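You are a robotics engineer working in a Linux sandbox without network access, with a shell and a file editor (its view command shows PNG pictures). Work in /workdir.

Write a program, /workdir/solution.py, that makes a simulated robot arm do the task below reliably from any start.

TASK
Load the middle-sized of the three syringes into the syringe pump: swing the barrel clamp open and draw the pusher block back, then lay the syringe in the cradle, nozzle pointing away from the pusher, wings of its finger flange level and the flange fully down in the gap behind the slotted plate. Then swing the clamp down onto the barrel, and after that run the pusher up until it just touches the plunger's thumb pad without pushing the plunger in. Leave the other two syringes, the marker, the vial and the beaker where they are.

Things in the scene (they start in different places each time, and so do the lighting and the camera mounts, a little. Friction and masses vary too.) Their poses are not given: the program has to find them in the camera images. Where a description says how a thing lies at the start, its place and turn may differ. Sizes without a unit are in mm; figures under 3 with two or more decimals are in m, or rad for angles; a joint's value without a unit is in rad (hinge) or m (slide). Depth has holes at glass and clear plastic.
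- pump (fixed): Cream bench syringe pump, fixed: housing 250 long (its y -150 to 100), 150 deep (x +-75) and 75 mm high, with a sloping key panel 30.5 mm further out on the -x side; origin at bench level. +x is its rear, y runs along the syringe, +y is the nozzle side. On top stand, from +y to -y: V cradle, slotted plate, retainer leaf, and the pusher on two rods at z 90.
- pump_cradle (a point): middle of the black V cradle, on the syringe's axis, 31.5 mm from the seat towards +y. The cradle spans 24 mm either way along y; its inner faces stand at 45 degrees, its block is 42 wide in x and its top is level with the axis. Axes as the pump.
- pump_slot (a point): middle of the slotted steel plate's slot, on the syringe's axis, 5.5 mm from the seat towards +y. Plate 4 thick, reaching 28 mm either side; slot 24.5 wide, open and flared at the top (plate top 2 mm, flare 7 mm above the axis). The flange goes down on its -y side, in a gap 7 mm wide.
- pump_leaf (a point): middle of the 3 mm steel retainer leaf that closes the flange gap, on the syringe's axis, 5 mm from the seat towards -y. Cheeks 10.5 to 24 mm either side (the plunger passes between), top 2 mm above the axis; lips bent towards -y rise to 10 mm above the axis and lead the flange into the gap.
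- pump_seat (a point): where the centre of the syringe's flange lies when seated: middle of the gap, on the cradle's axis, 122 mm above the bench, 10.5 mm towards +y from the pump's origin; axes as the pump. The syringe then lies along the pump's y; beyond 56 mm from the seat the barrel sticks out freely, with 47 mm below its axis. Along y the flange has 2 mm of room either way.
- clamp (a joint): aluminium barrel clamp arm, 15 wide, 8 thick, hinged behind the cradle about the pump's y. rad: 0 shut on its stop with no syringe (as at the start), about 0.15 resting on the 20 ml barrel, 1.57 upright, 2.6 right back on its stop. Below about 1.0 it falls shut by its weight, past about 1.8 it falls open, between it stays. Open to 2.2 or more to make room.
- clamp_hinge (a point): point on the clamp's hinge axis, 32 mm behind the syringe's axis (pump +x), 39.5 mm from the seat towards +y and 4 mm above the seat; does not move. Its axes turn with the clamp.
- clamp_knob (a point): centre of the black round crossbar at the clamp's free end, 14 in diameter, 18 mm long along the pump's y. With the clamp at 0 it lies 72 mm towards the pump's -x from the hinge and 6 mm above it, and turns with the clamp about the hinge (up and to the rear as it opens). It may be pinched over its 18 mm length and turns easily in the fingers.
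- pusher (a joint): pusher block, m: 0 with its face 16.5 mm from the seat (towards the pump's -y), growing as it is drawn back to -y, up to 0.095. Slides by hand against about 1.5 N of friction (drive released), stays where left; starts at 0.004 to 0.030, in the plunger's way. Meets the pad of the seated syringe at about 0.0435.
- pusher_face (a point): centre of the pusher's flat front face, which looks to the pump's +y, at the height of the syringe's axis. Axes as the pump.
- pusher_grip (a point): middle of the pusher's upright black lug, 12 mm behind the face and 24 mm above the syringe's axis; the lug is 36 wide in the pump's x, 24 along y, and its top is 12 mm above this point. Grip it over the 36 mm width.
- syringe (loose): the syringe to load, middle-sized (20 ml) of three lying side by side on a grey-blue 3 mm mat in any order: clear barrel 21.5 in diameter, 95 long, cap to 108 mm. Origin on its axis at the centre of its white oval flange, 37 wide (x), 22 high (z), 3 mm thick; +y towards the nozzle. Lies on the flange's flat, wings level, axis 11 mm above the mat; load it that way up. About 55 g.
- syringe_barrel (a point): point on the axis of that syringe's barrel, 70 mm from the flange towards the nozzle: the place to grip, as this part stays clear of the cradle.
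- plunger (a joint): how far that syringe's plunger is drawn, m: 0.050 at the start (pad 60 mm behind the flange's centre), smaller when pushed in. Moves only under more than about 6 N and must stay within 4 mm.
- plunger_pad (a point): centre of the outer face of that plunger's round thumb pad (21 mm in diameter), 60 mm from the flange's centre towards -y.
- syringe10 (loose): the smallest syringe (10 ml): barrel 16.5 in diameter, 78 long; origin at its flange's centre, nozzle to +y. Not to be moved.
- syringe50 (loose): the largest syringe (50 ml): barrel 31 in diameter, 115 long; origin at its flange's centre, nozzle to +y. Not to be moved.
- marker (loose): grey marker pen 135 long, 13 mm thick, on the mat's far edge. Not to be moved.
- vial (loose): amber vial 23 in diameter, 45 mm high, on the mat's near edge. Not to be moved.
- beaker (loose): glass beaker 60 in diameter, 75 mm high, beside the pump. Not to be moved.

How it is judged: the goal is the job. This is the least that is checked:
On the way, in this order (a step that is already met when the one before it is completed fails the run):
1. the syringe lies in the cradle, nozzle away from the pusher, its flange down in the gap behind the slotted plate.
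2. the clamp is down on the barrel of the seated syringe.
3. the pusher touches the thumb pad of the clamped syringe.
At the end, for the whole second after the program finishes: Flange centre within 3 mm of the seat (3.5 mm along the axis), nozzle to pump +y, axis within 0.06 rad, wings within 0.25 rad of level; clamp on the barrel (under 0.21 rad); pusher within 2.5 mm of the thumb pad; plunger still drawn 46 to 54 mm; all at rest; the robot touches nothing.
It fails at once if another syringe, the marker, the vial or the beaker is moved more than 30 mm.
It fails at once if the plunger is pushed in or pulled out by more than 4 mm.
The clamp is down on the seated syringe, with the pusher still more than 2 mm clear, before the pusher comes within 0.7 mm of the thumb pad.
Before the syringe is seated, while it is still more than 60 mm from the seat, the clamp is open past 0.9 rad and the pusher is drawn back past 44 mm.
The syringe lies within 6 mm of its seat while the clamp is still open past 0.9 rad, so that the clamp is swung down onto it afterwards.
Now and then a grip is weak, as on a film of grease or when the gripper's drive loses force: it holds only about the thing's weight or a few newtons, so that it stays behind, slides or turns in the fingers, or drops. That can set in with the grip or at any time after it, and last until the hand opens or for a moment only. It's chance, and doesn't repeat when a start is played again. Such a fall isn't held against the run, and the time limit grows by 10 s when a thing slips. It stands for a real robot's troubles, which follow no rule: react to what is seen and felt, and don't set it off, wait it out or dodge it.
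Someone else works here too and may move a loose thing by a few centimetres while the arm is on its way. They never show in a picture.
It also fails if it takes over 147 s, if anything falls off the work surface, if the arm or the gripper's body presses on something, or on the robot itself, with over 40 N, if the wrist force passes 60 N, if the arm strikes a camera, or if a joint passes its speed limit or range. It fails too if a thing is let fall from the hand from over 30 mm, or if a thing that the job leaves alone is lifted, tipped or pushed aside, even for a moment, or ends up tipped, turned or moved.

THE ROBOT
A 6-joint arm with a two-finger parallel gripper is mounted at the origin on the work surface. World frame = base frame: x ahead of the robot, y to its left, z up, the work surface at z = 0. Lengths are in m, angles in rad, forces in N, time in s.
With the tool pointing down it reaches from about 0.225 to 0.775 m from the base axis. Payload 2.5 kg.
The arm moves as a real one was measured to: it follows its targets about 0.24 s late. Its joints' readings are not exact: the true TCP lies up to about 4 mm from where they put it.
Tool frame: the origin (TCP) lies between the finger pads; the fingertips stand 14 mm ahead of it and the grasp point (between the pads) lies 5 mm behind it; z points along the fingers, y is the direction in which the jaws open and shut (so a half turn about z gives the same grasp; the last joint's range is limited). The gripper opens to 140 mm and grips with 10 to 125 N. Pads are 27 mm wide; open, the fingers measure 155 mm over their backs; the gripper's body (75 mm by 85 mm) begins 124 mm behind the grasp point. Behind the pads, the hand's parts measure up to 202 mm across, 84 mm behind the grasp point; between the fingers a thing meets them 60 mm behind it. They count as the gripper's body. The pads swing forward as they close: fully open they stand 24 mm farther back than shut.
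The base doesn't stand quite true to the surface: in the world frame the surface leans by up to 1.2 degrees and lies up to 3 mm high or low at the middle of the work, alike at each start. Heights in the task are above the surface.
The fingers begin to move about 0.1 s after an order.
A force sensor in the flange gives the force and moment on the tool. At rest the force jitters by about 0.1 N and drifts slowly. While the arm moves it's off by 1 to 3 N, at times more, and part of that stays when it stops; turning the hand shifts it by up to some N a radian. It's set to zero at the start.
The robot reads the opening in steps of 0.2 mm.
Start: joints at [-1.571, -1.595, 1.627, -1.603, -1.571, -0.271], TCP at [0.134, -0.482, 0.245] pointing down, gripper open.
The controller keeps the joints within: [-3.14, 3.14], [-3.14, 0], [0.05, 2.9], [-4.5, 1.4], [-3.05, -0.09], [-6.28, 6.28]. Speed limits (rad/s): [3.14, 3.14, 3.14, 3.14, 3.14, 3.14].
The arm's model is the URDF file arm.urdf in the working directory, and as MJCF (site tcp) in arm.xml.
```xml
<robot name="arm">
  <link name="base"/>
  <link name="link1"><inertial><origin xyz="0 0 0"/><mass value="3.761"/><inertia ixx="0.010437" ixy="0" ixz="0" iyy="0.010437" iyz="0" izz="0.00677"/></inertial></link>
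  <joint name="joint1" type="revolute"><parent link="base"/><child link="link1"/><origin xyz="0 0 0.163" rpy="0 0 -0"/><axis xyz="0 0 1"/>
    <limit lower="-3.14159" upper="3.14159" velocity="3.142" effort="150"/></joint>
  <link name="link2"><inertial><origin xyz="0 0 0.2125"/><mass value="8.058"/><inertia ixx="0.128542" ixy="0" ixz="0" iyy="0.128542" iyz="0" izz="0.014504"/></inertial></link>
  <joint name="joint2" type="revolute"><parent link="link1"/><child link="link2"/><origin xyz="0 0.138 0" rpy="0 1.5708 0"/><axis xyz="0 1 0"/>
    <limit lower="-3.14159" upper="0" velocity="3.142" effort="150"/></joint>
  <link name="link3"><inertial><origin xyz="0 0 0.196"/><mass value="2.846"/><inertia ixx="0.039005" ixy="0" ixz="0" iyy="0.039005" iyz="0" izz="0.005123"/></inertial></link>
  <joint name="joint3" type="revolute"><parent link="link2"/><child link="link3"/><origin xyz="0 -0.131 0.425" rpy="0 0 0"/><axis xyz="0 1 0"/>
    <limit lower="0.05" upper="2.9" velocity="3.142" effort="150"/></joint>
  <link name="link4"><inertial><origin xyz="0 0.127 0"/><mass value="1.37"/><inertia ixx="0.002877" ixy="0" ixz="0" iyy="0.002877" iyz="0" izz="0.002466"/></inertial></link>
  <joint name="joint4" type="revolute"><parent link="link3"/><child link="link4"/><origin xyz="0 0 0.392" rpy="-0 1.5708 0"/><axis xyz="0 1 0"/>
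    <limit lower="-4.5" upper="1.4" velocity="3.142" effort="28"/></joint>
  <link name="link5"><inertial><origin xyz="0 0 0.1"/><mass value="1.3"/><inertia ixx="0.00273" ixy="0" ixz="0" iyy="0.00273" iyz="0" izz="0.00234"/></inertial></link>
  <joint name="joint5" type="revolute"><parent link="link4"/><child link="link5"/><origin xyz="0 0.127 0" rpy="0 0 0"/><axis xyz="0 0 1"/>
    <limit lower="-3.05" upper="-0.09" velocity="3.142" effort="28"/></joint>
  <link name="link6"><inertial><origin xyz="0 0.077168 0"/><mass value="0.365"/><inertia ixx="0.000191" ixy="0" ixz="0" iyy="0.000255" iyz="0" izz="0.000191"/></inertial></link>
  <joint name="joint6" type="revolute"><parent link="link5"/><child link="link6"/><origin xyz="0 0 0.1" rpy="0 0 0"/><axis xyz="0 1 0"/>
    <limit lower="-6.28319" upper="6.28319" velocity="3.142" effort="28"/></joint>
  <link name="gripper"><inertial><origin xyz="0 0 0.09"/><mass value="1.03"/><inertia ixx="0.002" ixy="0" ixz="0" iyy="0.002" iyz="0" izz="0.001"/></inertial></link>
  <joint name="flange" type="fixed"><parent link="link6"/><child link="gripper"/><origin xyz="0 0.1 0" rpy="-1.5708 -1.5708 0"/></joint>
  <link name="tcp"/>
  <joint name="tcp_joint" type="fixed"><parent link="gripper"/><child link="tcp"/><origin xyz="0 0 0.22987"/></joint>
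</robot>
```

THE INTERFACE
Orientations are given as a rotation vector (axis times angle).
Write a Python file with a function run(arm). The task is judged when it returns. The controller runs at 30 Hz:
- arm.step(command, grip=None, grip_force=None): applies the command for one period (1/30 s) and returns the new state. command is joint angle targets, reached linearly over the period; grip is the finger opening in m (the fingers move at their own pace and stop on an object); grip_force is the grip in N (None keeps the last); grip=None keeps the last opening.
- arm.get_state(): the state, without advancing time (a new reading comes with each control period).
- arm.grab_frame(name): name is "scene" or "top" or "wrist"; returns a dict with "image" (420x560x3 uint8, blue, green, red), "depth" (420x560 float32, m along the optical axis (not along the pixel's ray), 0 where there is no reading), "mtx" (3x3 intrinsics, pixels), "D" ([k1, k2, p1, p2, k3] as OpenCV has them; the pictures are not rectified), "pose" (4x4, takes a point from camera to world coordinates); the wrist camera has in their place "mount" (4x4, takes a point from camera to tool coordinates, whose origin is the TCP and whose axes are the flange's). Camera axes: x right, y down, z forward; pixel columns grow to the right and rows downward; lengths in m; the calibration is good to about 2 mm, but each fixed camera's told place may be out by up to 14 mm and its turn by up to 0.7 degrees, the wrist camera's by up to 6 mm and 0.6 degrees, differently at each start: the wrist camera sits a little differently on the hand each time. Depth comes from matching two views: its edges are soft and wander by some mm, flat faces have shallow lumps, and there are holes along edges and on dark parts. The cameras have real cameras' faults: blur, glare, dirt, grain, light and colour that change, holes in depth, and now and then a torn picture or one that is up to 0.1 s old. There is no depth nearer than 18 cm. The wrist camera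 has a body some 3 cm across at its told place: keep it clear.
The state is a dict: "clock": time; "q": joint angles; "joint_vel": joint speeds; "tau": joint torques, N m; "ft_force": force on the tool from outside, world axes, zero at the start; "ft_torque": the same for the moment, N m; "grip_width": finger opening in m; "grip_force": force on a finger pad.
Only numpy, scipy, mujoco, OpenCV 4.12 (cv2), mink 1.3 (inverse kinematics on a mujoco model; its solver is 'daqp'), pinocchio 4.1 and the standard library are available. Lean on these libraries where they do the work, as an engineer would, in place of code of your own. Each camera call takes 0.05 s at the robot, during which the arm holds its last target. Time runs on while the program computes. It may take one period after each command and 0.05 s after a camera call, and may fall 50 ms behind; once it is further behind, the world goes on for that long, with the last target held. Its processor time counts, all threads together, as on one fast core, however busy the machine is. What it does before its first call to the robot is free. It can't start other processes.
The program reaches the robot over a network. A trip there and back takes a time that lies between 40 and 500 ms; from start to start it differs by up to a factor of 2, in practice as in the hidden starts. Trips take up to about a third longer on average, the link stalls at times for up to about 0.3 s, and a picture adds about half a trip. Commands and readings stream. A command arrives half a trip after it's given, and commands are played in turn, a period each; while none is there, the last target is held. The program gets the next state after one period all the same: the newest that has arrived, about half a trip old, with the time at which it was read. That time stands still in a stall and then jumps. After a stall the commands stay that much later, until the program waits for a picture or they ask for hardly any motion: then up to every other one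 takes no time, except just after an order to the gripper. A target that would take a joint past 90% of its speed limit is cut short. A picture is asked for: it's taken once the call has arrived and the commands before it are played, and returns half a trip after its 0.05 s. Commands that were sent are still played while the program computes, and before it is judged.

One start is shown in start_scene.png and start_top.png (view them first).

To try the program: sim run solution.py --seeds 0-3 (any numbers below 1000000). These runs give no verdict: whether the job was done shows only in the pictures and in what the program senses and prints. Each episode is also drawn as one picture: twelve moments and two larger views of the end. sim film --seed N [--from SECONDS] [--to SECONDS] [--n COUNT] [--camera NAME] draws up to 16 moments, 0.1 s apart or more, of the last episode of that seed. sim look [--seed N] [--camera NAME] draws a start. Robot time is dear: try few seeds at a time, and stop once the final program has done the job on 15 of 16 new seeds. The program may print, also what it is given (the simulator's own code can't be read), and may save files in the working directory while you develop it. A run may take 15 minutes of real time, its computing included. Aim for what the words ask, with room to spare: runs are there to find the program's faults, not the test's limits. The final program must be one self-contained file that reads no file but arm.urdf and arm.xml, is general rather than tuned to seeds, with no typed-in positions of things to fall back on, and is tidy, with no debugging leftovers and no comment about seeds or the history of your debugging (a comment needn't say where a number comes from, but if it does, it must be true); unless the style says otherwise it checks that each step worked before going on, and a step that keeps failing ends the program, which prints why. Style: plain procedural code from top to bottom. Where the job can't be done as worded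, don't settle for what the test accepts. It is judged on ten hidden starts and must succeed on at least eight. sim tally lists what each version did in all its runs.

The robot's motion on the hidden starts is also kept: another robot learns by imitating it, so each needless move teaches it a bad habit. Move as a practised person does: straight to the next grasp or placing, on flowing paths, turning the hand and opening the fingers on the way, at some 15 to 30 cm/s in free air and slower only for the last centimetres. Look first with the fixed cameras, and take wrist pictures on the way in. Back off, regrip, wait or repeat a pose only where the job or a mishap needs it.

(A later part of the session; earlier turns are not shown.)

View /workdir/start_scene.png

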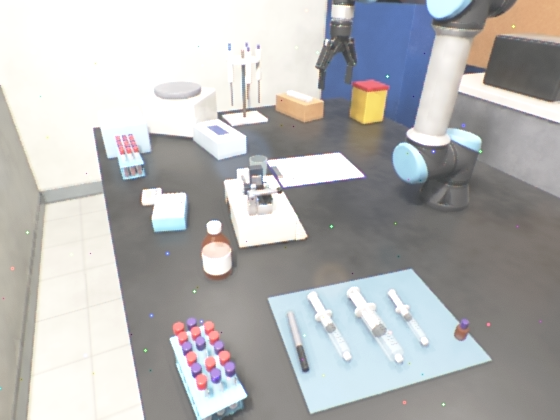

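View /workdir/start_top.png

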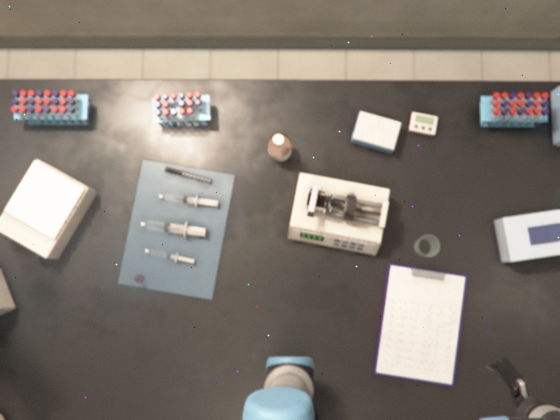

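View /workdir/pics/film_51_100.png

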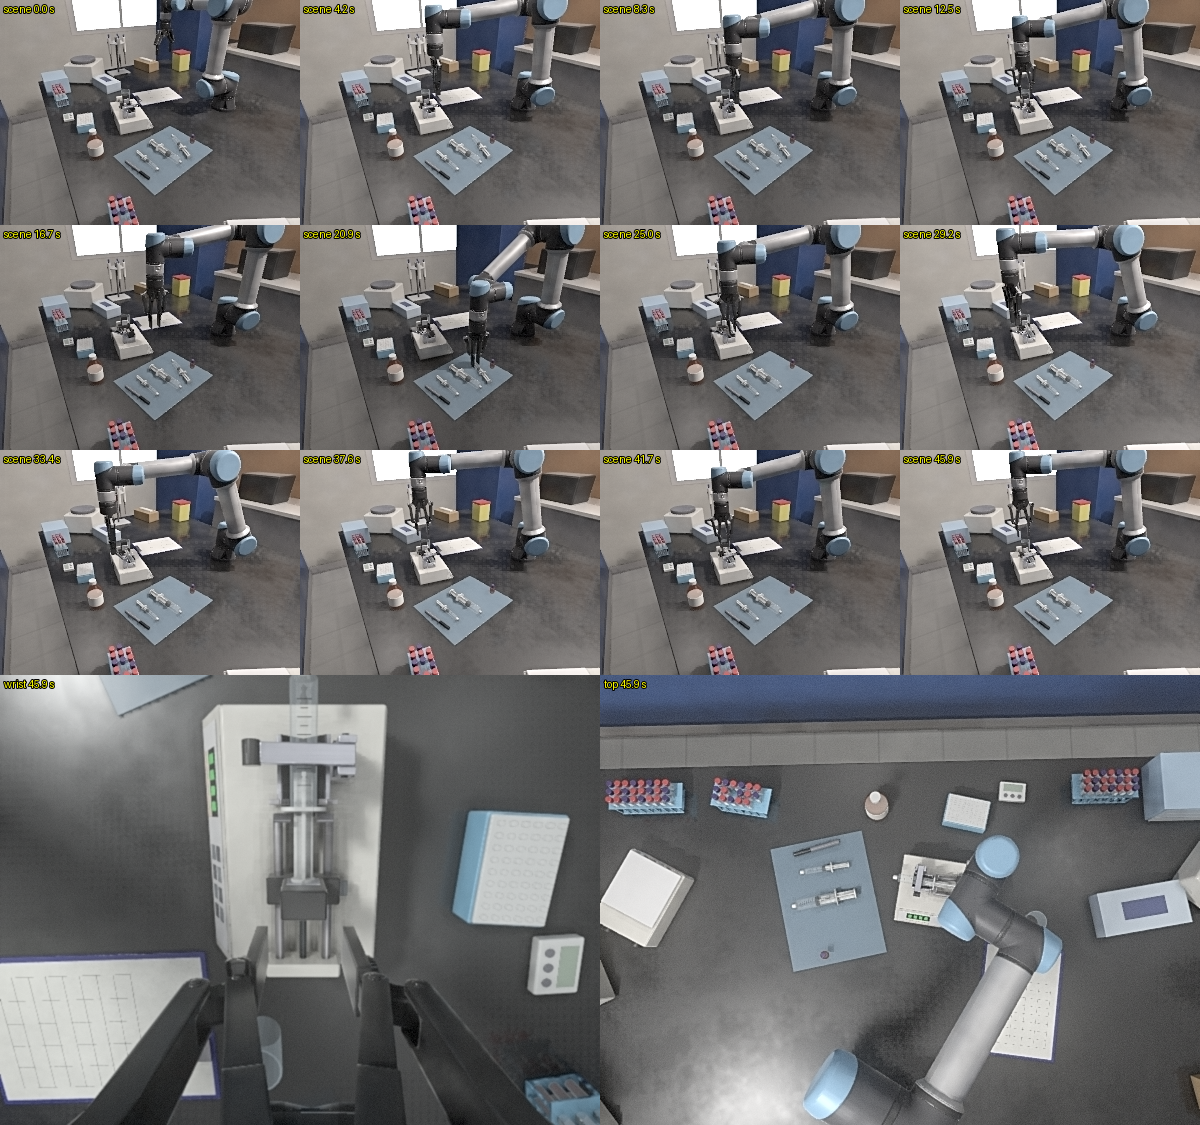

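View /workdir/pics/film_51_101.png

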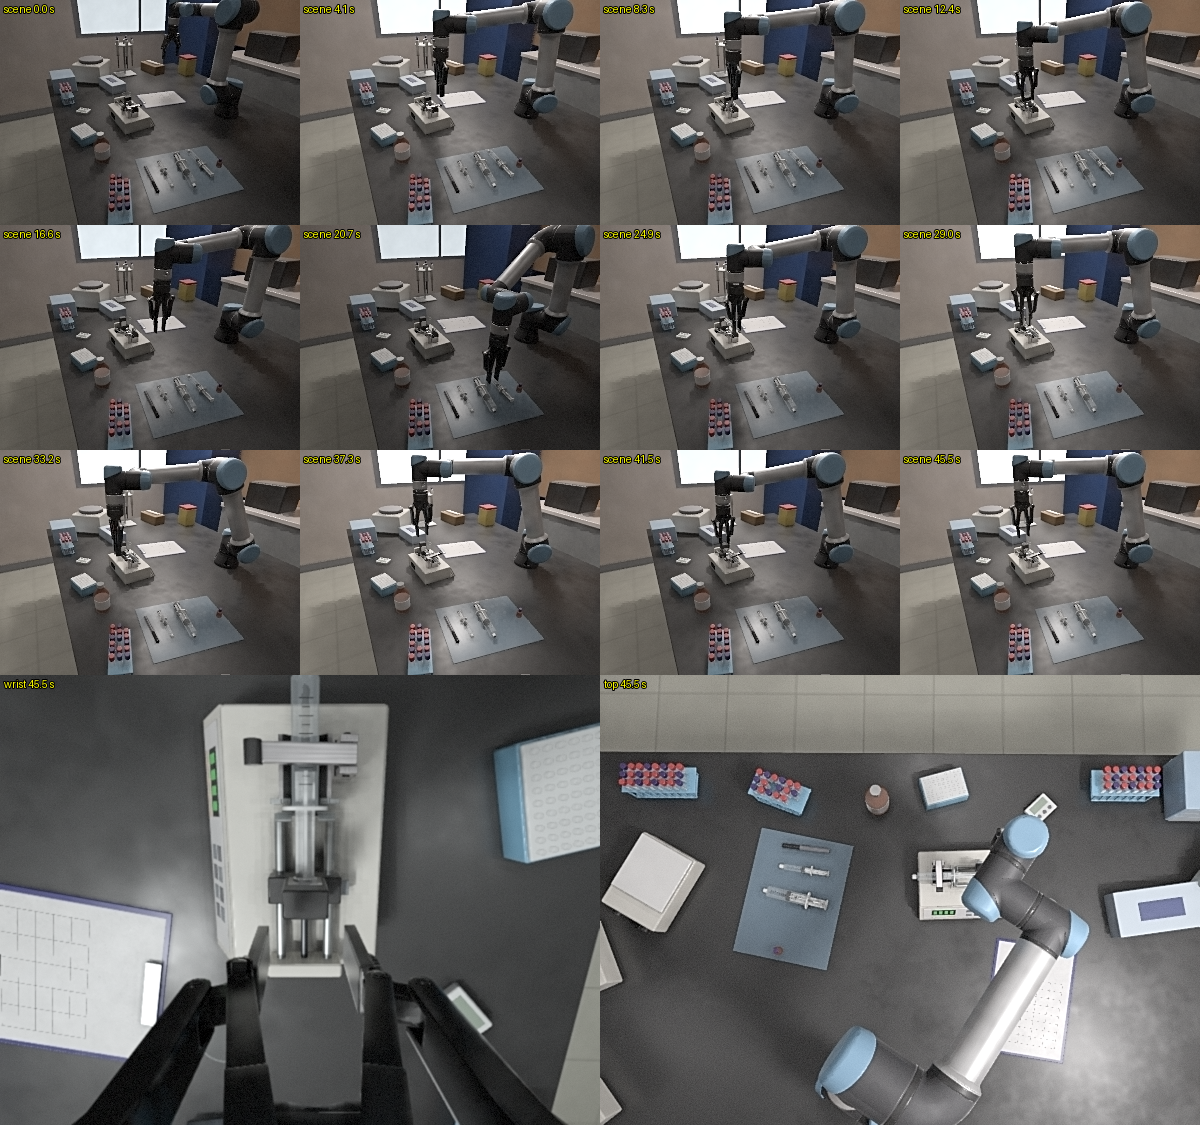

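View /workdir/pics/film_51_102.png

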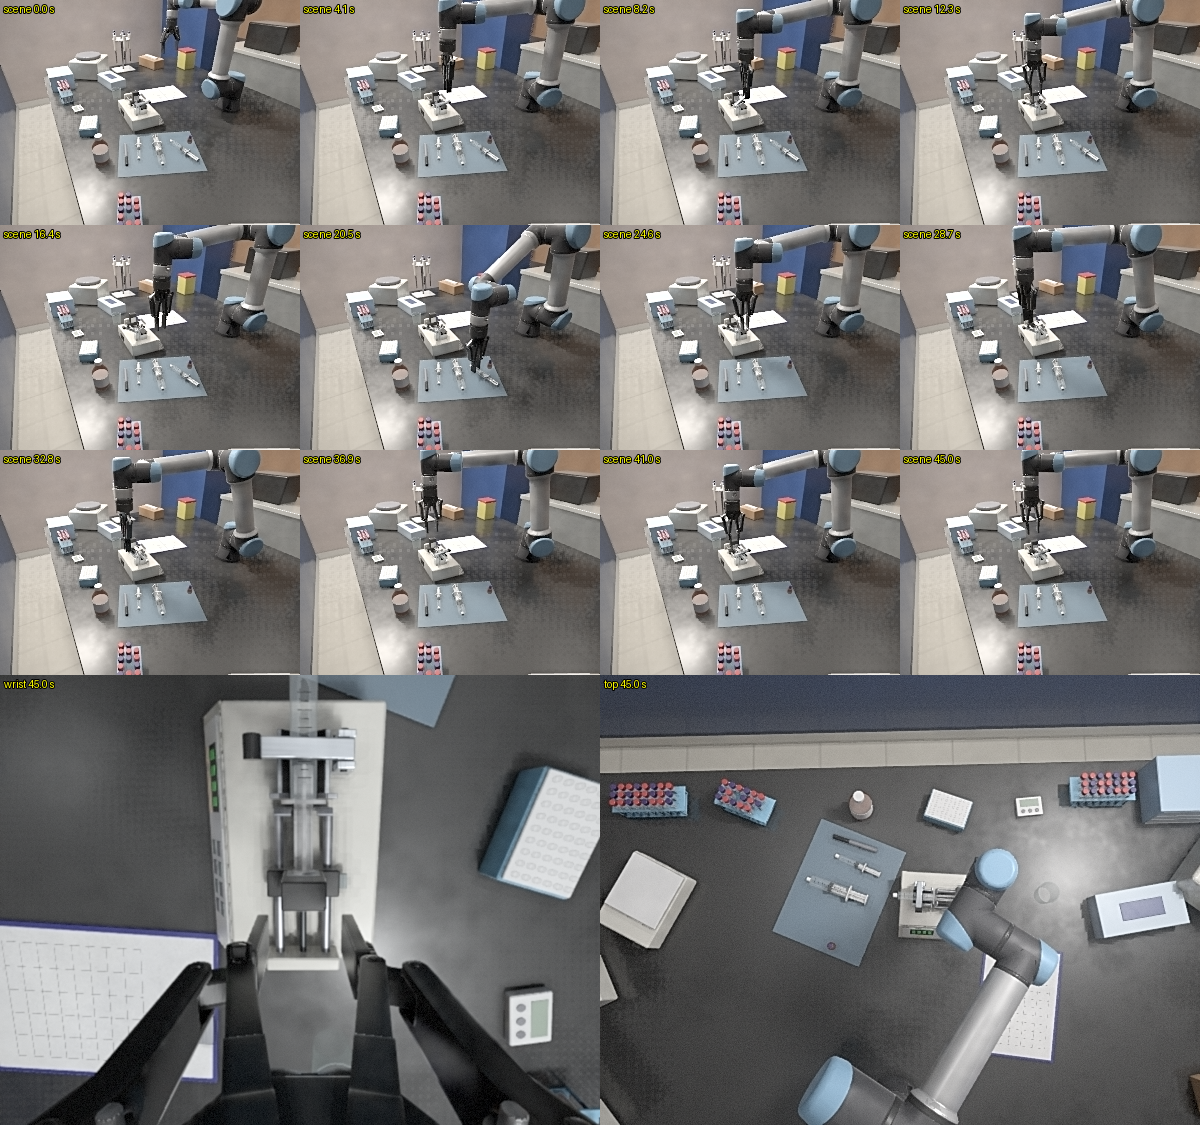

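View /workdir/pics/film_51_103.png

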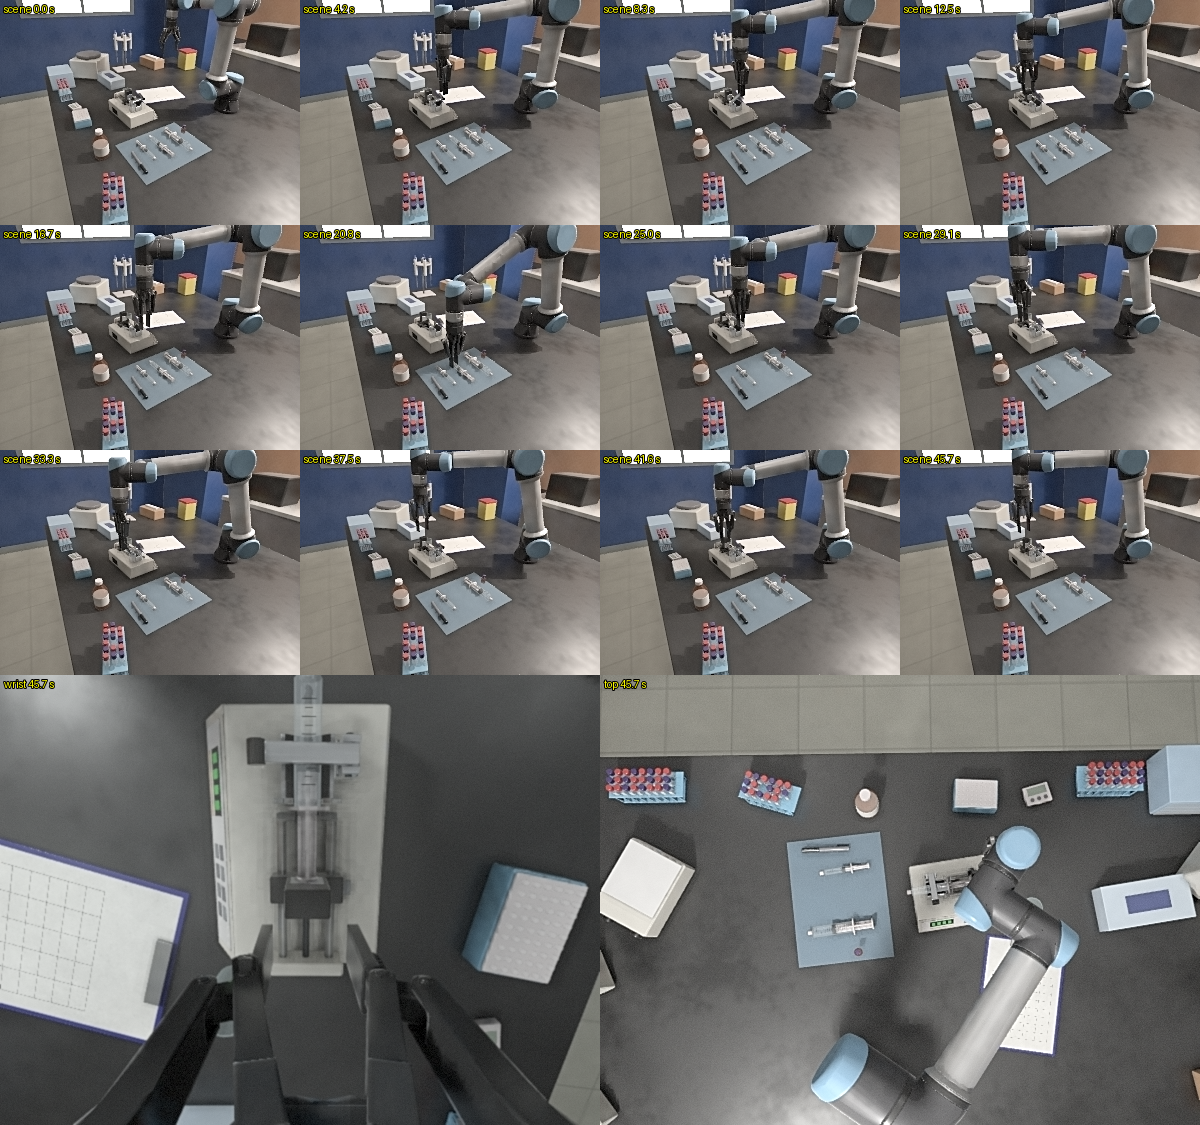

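```bash
cd /workdir && sim run solution.py --seeds 104-107
```

```text
seed 104: ran (46.93 s, 0.92 s of it while the program computed)
  peaks (forces smoothed over 0.04 s; joint_speed as a share of its limit): {'wrist_N': 12.9, 'joint_speed': 0.48}
  printed:
    Done: the syringe is seated and clamped, and the pusher touches its pad.
seed 105: ran (46.63 s, 0.95 s of it while the program computed)
  peaks (forces smoothed over 0.04 s; joint_speed as a share of its limit): {'wrist_N': 11.08, 'joint_speed': 0.56}
  printed:
    Done: the syringe is seated and clamped, and the pusher touches its pad.
seed 106: ran (45.1 s, 0.89 s of it while the program computed)
  peaks (forces smoothed over 0.04 s; joint_speed as a share of its limit): {'wrist_N': 12.57, 'joint_speed': 0.58}
  printed:
    Done: the syringe is seated and clamped, and the pusher touches its pad.
seed 107: ran (52.6 s, 1.38 s of it while the program computed)
  peaks (forces smoothed over 0.04 s; joint_speed as a share of its limit): {'wrist_N': 9.71, 'joint_speed': 0.5}
  printed:
    The syringe slipped in the fingers.
    Done: the syringe is seated and clamped, and the pusher touches its pad.
seed 104 drawn, picture: /workdir/pics/film_55_104.png
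seed 105 drawn, picture: /workdir/pics/film_55_105.png
seed 106 drawn, picture: /workdir/pics/film_55_106.png
seed 107 drawn, picture: /workdir/pics/film_55_107.png
4 run
```

```bash
cd /workdir && cat > dev/ends.py <<'EOF'
import sys,cv2,numpy as np
rows=[]
for p in sys.argv[1:]:
    im=cv2.imread(p); e=im[675:].copy()
    cv2.putText(e,p.split('_')[-1],(10,50),0,1,(0,255,255),2); rows.append(e)
cv2.imwrite('/tmp/ends.png',np.vstack(rows))
EOF
python3 dev/ends.py pics/film_55_10[456].png
```

View /tmp/ends.png

View /workdir/pics/film_55_107.png

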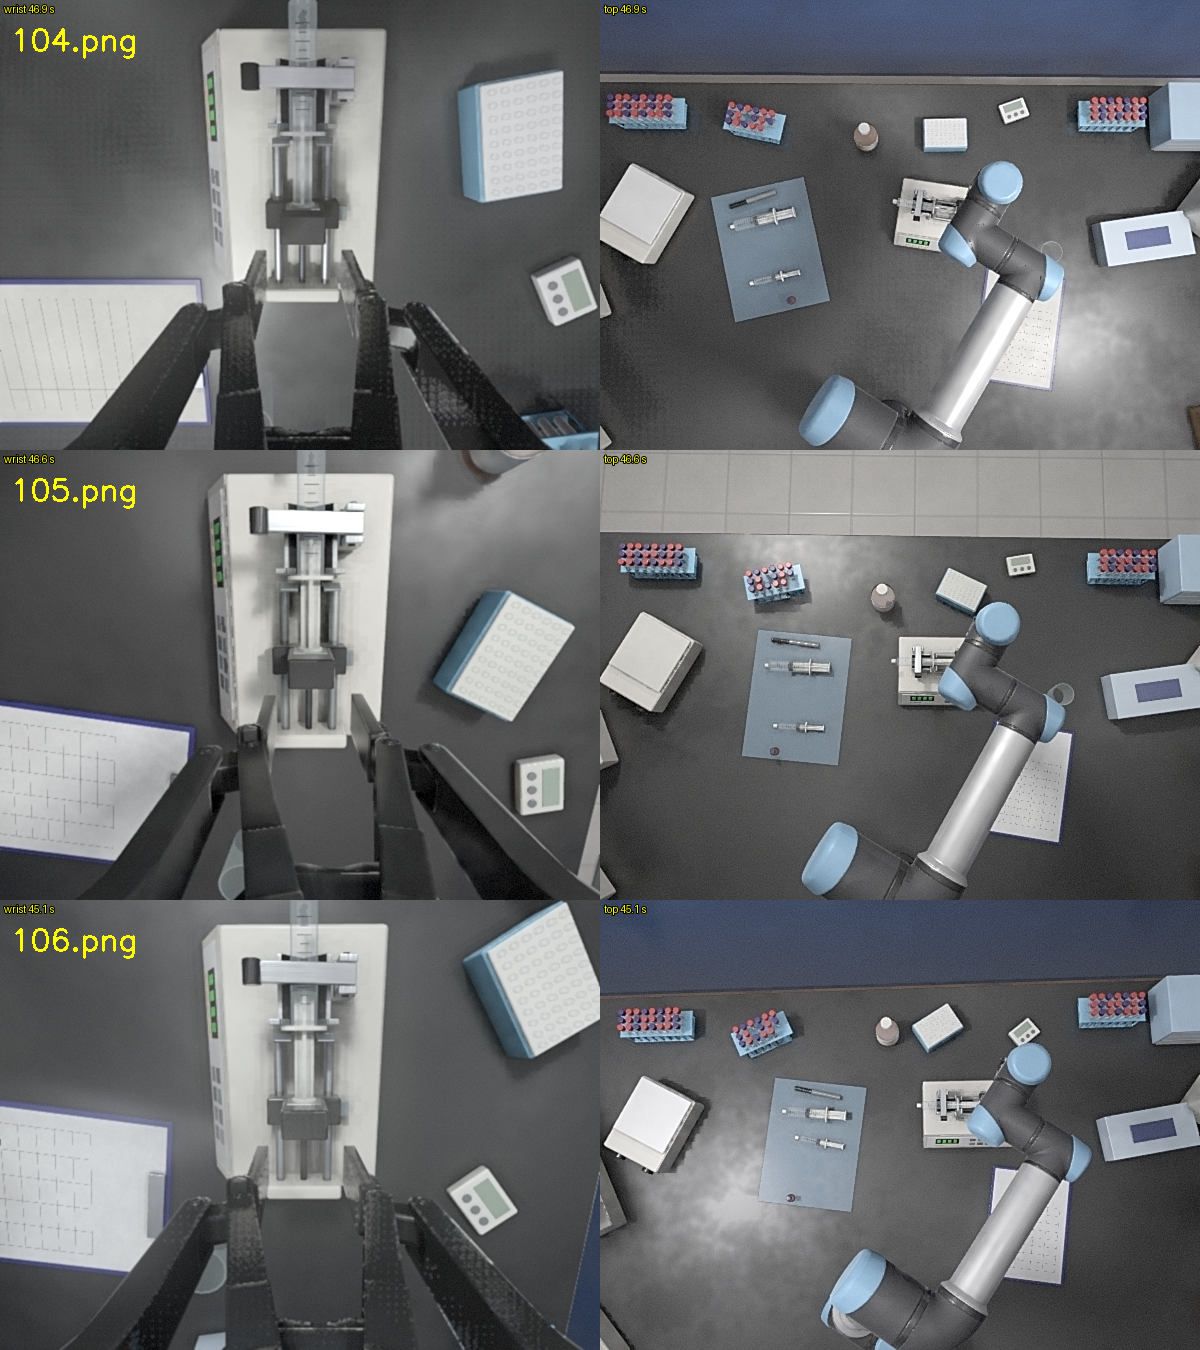

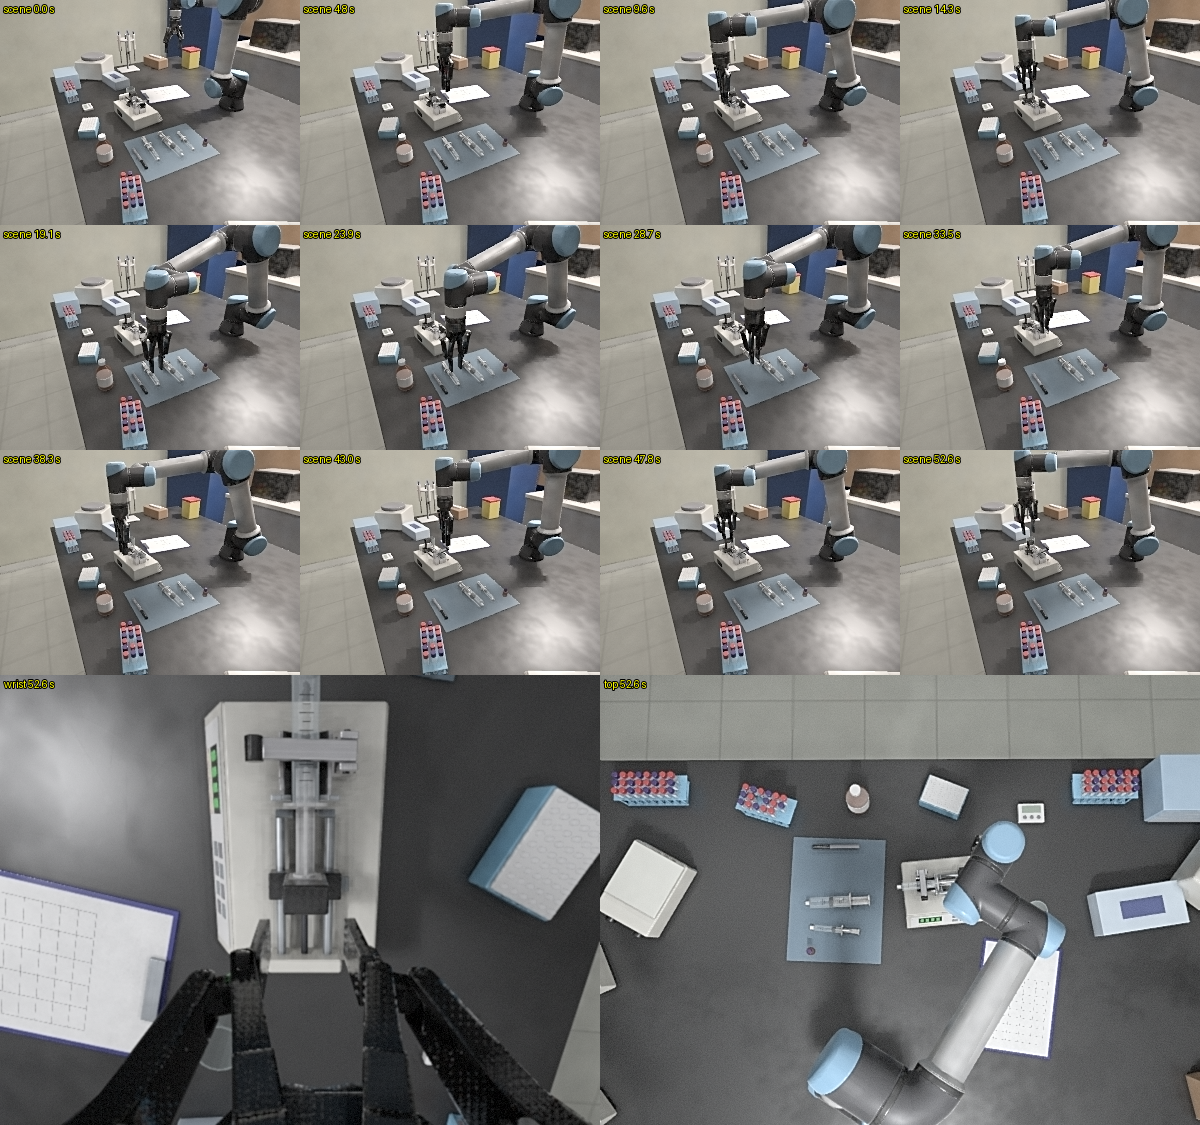

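```bash
cd /workdir && sim run solution.py --seeds 108-111
```

```text
seed 108: ran (43.75 s, 0.88 s of it while the program computed)
  peaks (forces smoothed over 0.04 s; joint_speed as a share of its limit): {'wrist_N': 15.48, 'joint_speed': 0.49}
  printed:
    Done: the syringe is seated and clamped, and the pusher touches its pad.
seed 109: ran (47.47 s, 0.88 s of it while the program computed)
  peaks (forces smoothed over 0.04 s; joint_speed as a share of its limit): {'wrist_N': 14.22, 'joint_speed': 0.55}
  printed:
    Done: the syringe is seated and clamped, and the pusher touches its pad.
seed 110: ran (46.14 s, 0.88 s of it while the program computed)
  peaks (forces smoothed over 0.04 s; joint_speed as a share of its limit): {'wrist_N': 9.13, 'joint_speed': 0.49}
  printed:
    Done: the syringe is seated and clamped, and the pusher touches its pad.
seed 111: ran (44.85 s, 0.91 s of it while the program computed)
  peaks (forces smoothed over 0.04 s; joint_speed as a share of its limit): {'wrist_N': 7.88, 'joint_speed': 0.5}
  printed:
    Done: the syringe is seated and clamped, and the pusher touches its pad.
seed 108 drawn, picture: /workdir/pics/film_59_108.png
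seed 109 drawn, picture: /workdir/pics/film_59_109.png
seed 110 drawn, picture: /workdir/pics/film_59_110.png
seed 111 drawn, picture: /workdir/pics/film_59_111.png
4 run
```

```bash
cd /workdir && python3 dev/ends.py pics/film_59_*.png
```

View /tmp/ends.png

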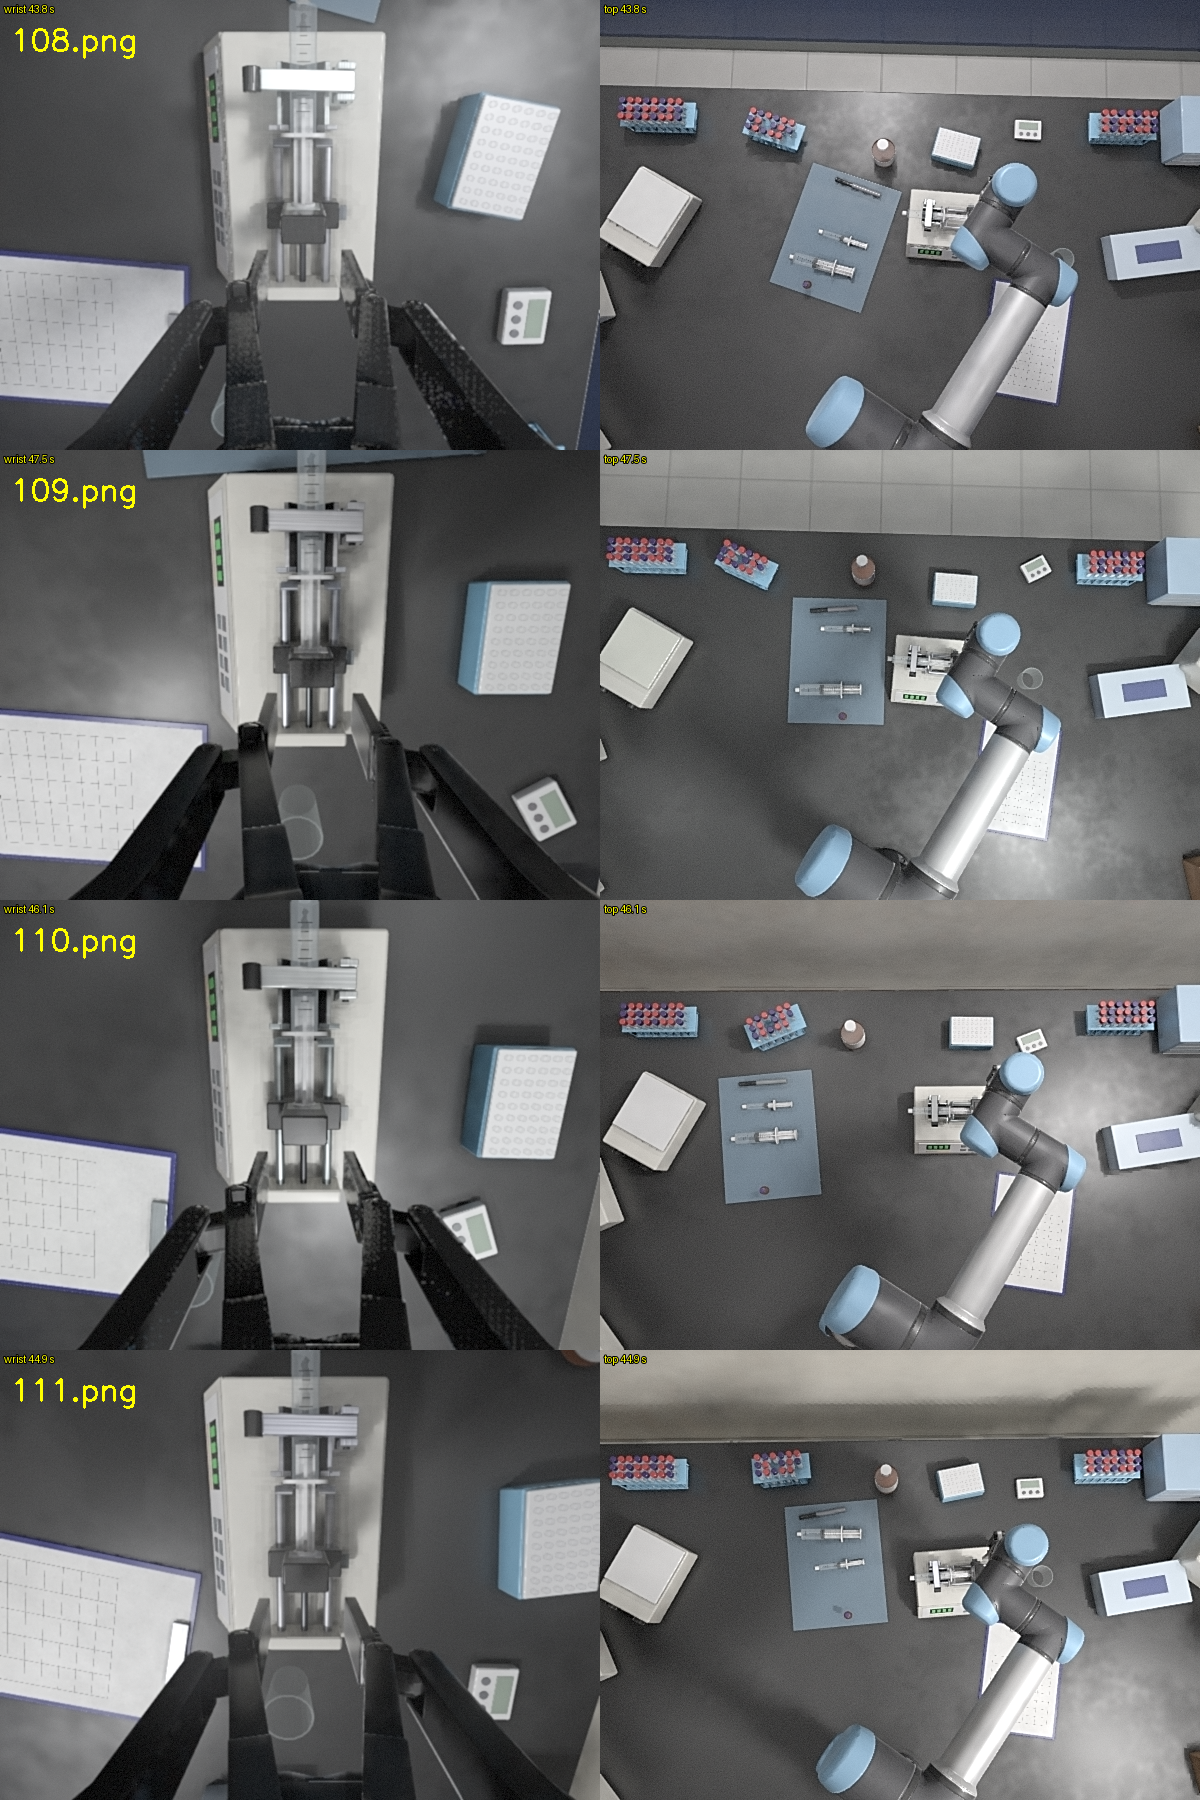

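```bash
cd /workdir && sim run solution.py --seeds 112-115
```

```text
seed 112: ran (45.98 s, 1.0 s of it while the program computed)
  peaks (forces smoothed over 0.04 s; joint_speed as a share of its limit): {'wrist_N': 7.16, 'joint_speed': 0.56}
  printed:
    Done: the syringe is seated and clamped, and the pusher touches its pad.
seed 113: ran (45.7 s, 0.97 s of it while the program computed)
  peaks (forces smoothed over 0.04 s; joint_speed as a share of its limit): {'wrist_N': 13.18, 'joint_speed': 0.62}
  printed:
    Done: the syringe is seated and clamped, and the pusher touches its pad.
seed 114: ran (45.78 s, 0.97 s of it while the program computed)
  peaks (forces smoothed over 0.04 s; joint_speed as a share of its limit): {'wrist_N': 8.43, 'joint_speed': 0.5}
  printed:
    Done: the syringe is seated and clamped, and the pusher touches its pad.
seed 115: ran (45.19 s, 1.06 s of it while the program computed)
  peaks (forces smoothed over 0.04 s; joint_speed as a share of its limit): {'wrist_N': 11.74, 'joint_speed': 0.49}
  printed:
    Done: the syringe is seated and clamped, and the pusher touches its pad.
seed 112 drawn, picture: /workdir/pics/film_63_112.png
seed 113 drawn, picture: /workdir/pics/film_63_113.png
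seed 114 drawn, picture: /workdir/pics/film_63_114.png
seed 115 drawn, picture: /workdir/pics/film_63_115.png
4 run
```

```bash
cd /workdir && python3 dev/ends.py pics/film_63_*.png; sim tally | tail -4; md5sum solution.py; grep -n "open(\|import\|seed\|pickle\|print(" solution.py
```

View /tmp/ends.png

```text
version 8, dev/fault.py: 4 runs, on seeds 3,5-6,8; peak wrist force 19 N, highest fall 36 mm, largest shift of a thing to be left alone 5 mm
version 9, dev/fault.py: 4 runs, on seeds 0,2,4,6; peak wrist force 21 N, highest fall 32 mm, largest shift of a thing to be left alone 0 mm
version 10, dev/trace.py: 4 runs, on seeds 20-23; peak wrist force 20 N, highest fall 0 mm, largest shift of a thing to be left alone 0 mm
version 11, solution.py as it stands: 16 runs, on seeds 100-115; peak wrist force 17 N, highest fall 0 mm, largest shift of a thing to be left alone 0 mm
3cad657d2ccb352df0063f62489d91e4  solution.py
8:import cv2
9:import mink
10:import mujoco
11:import numpy as np
12:from scipy.ndimage import convolve1d, map_coordinates
13:from scipy.optimize import least_squares
14:from scipy.spatial.transform import Rotation
662:        print("The clamp's knob got away; looking again.")
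677:        print("The pusher's lug got away; looking again.")
701:        print("The clamp is not down on the barrel; looking again.")
728:                print(f"Note: the plunger has been moved {shift:+.1f} mm towards the nozzle.")
947:        print(f"The syringe lies rolled by {roll:.2f} rad; turning it.")
959:            print("The syringe is not where it was expected; searching.")
964:            print("No firm grip on the barrel; trying again.")
973:            print("The syringe slipped in the fingers.")
988:        print("The syringe is not down in its seat; taking it again.")
1021:        print("Done: the syringe is seated and clamped, and the pusher touches its pad.")
1023:        print(f"Stopped: {reason}.")
```

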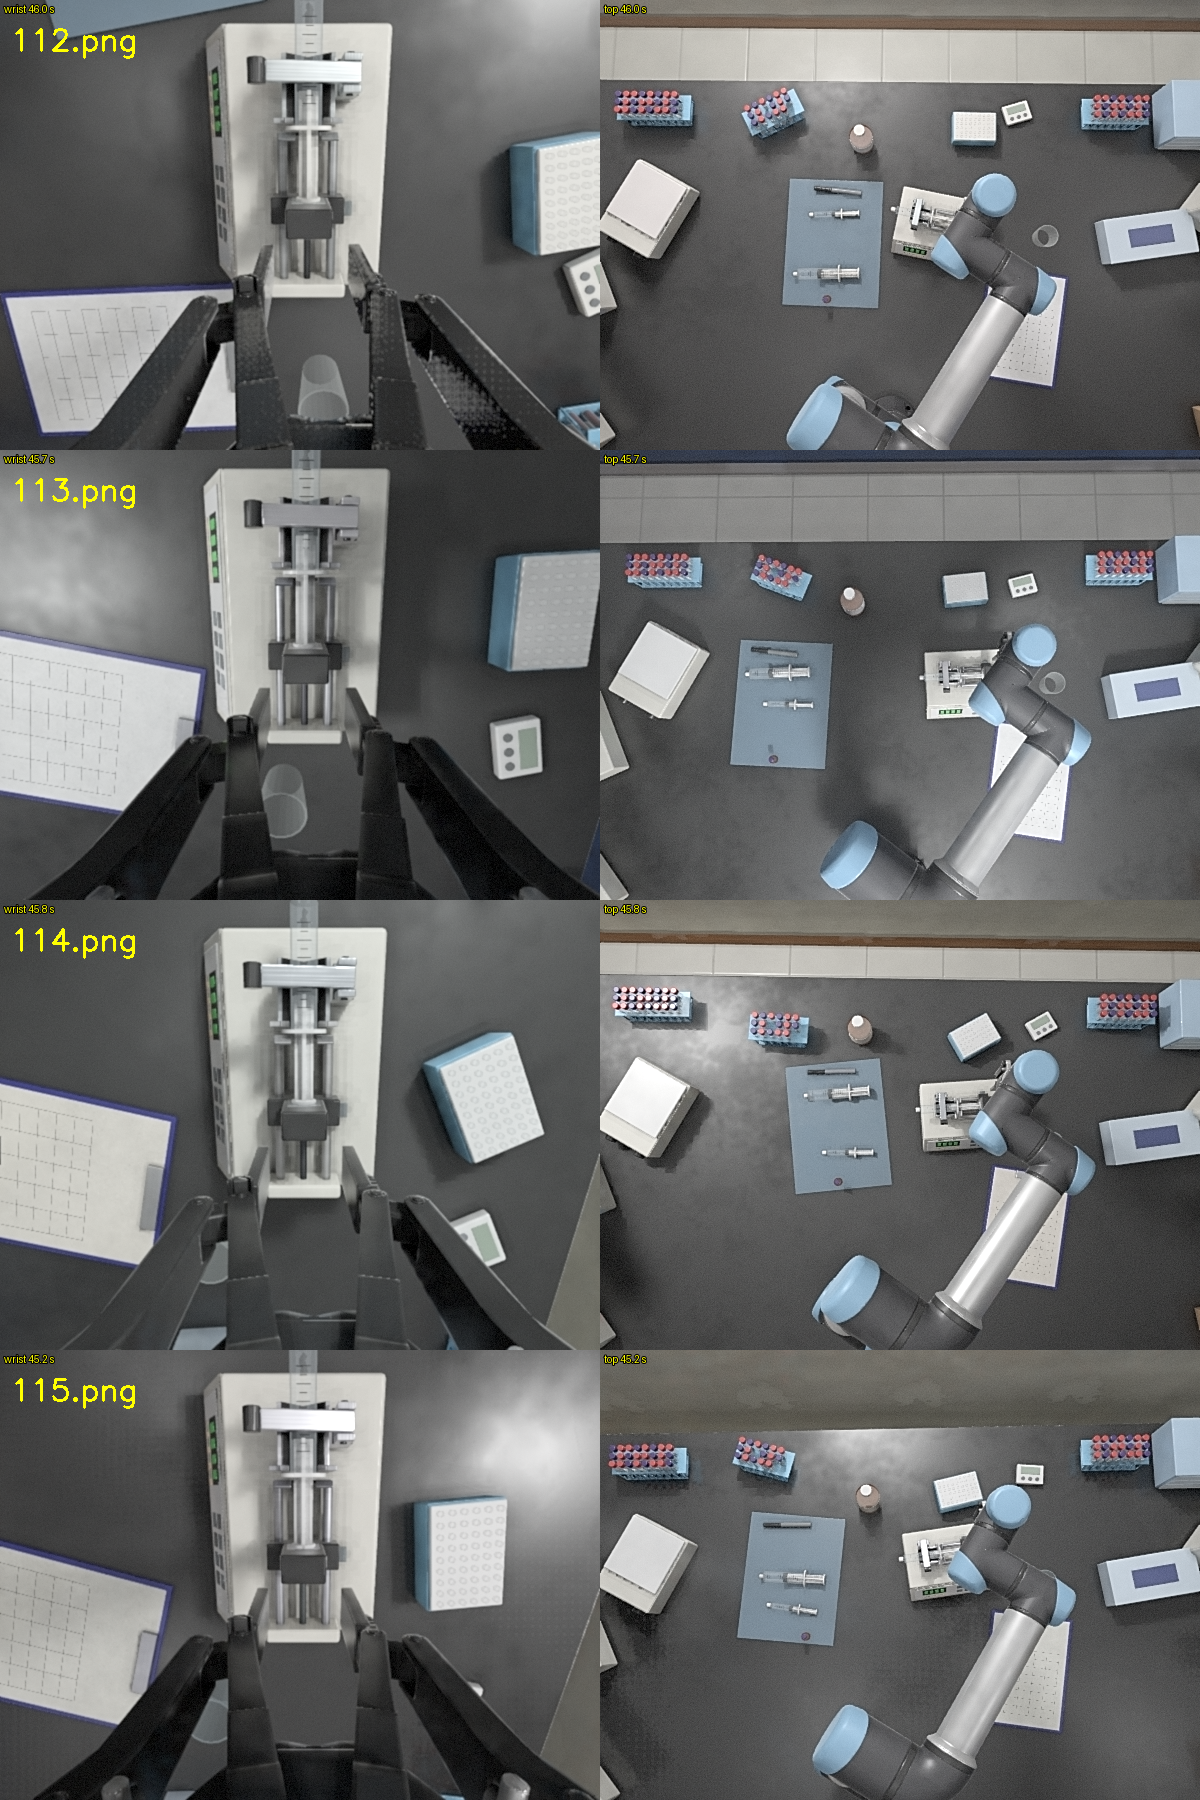

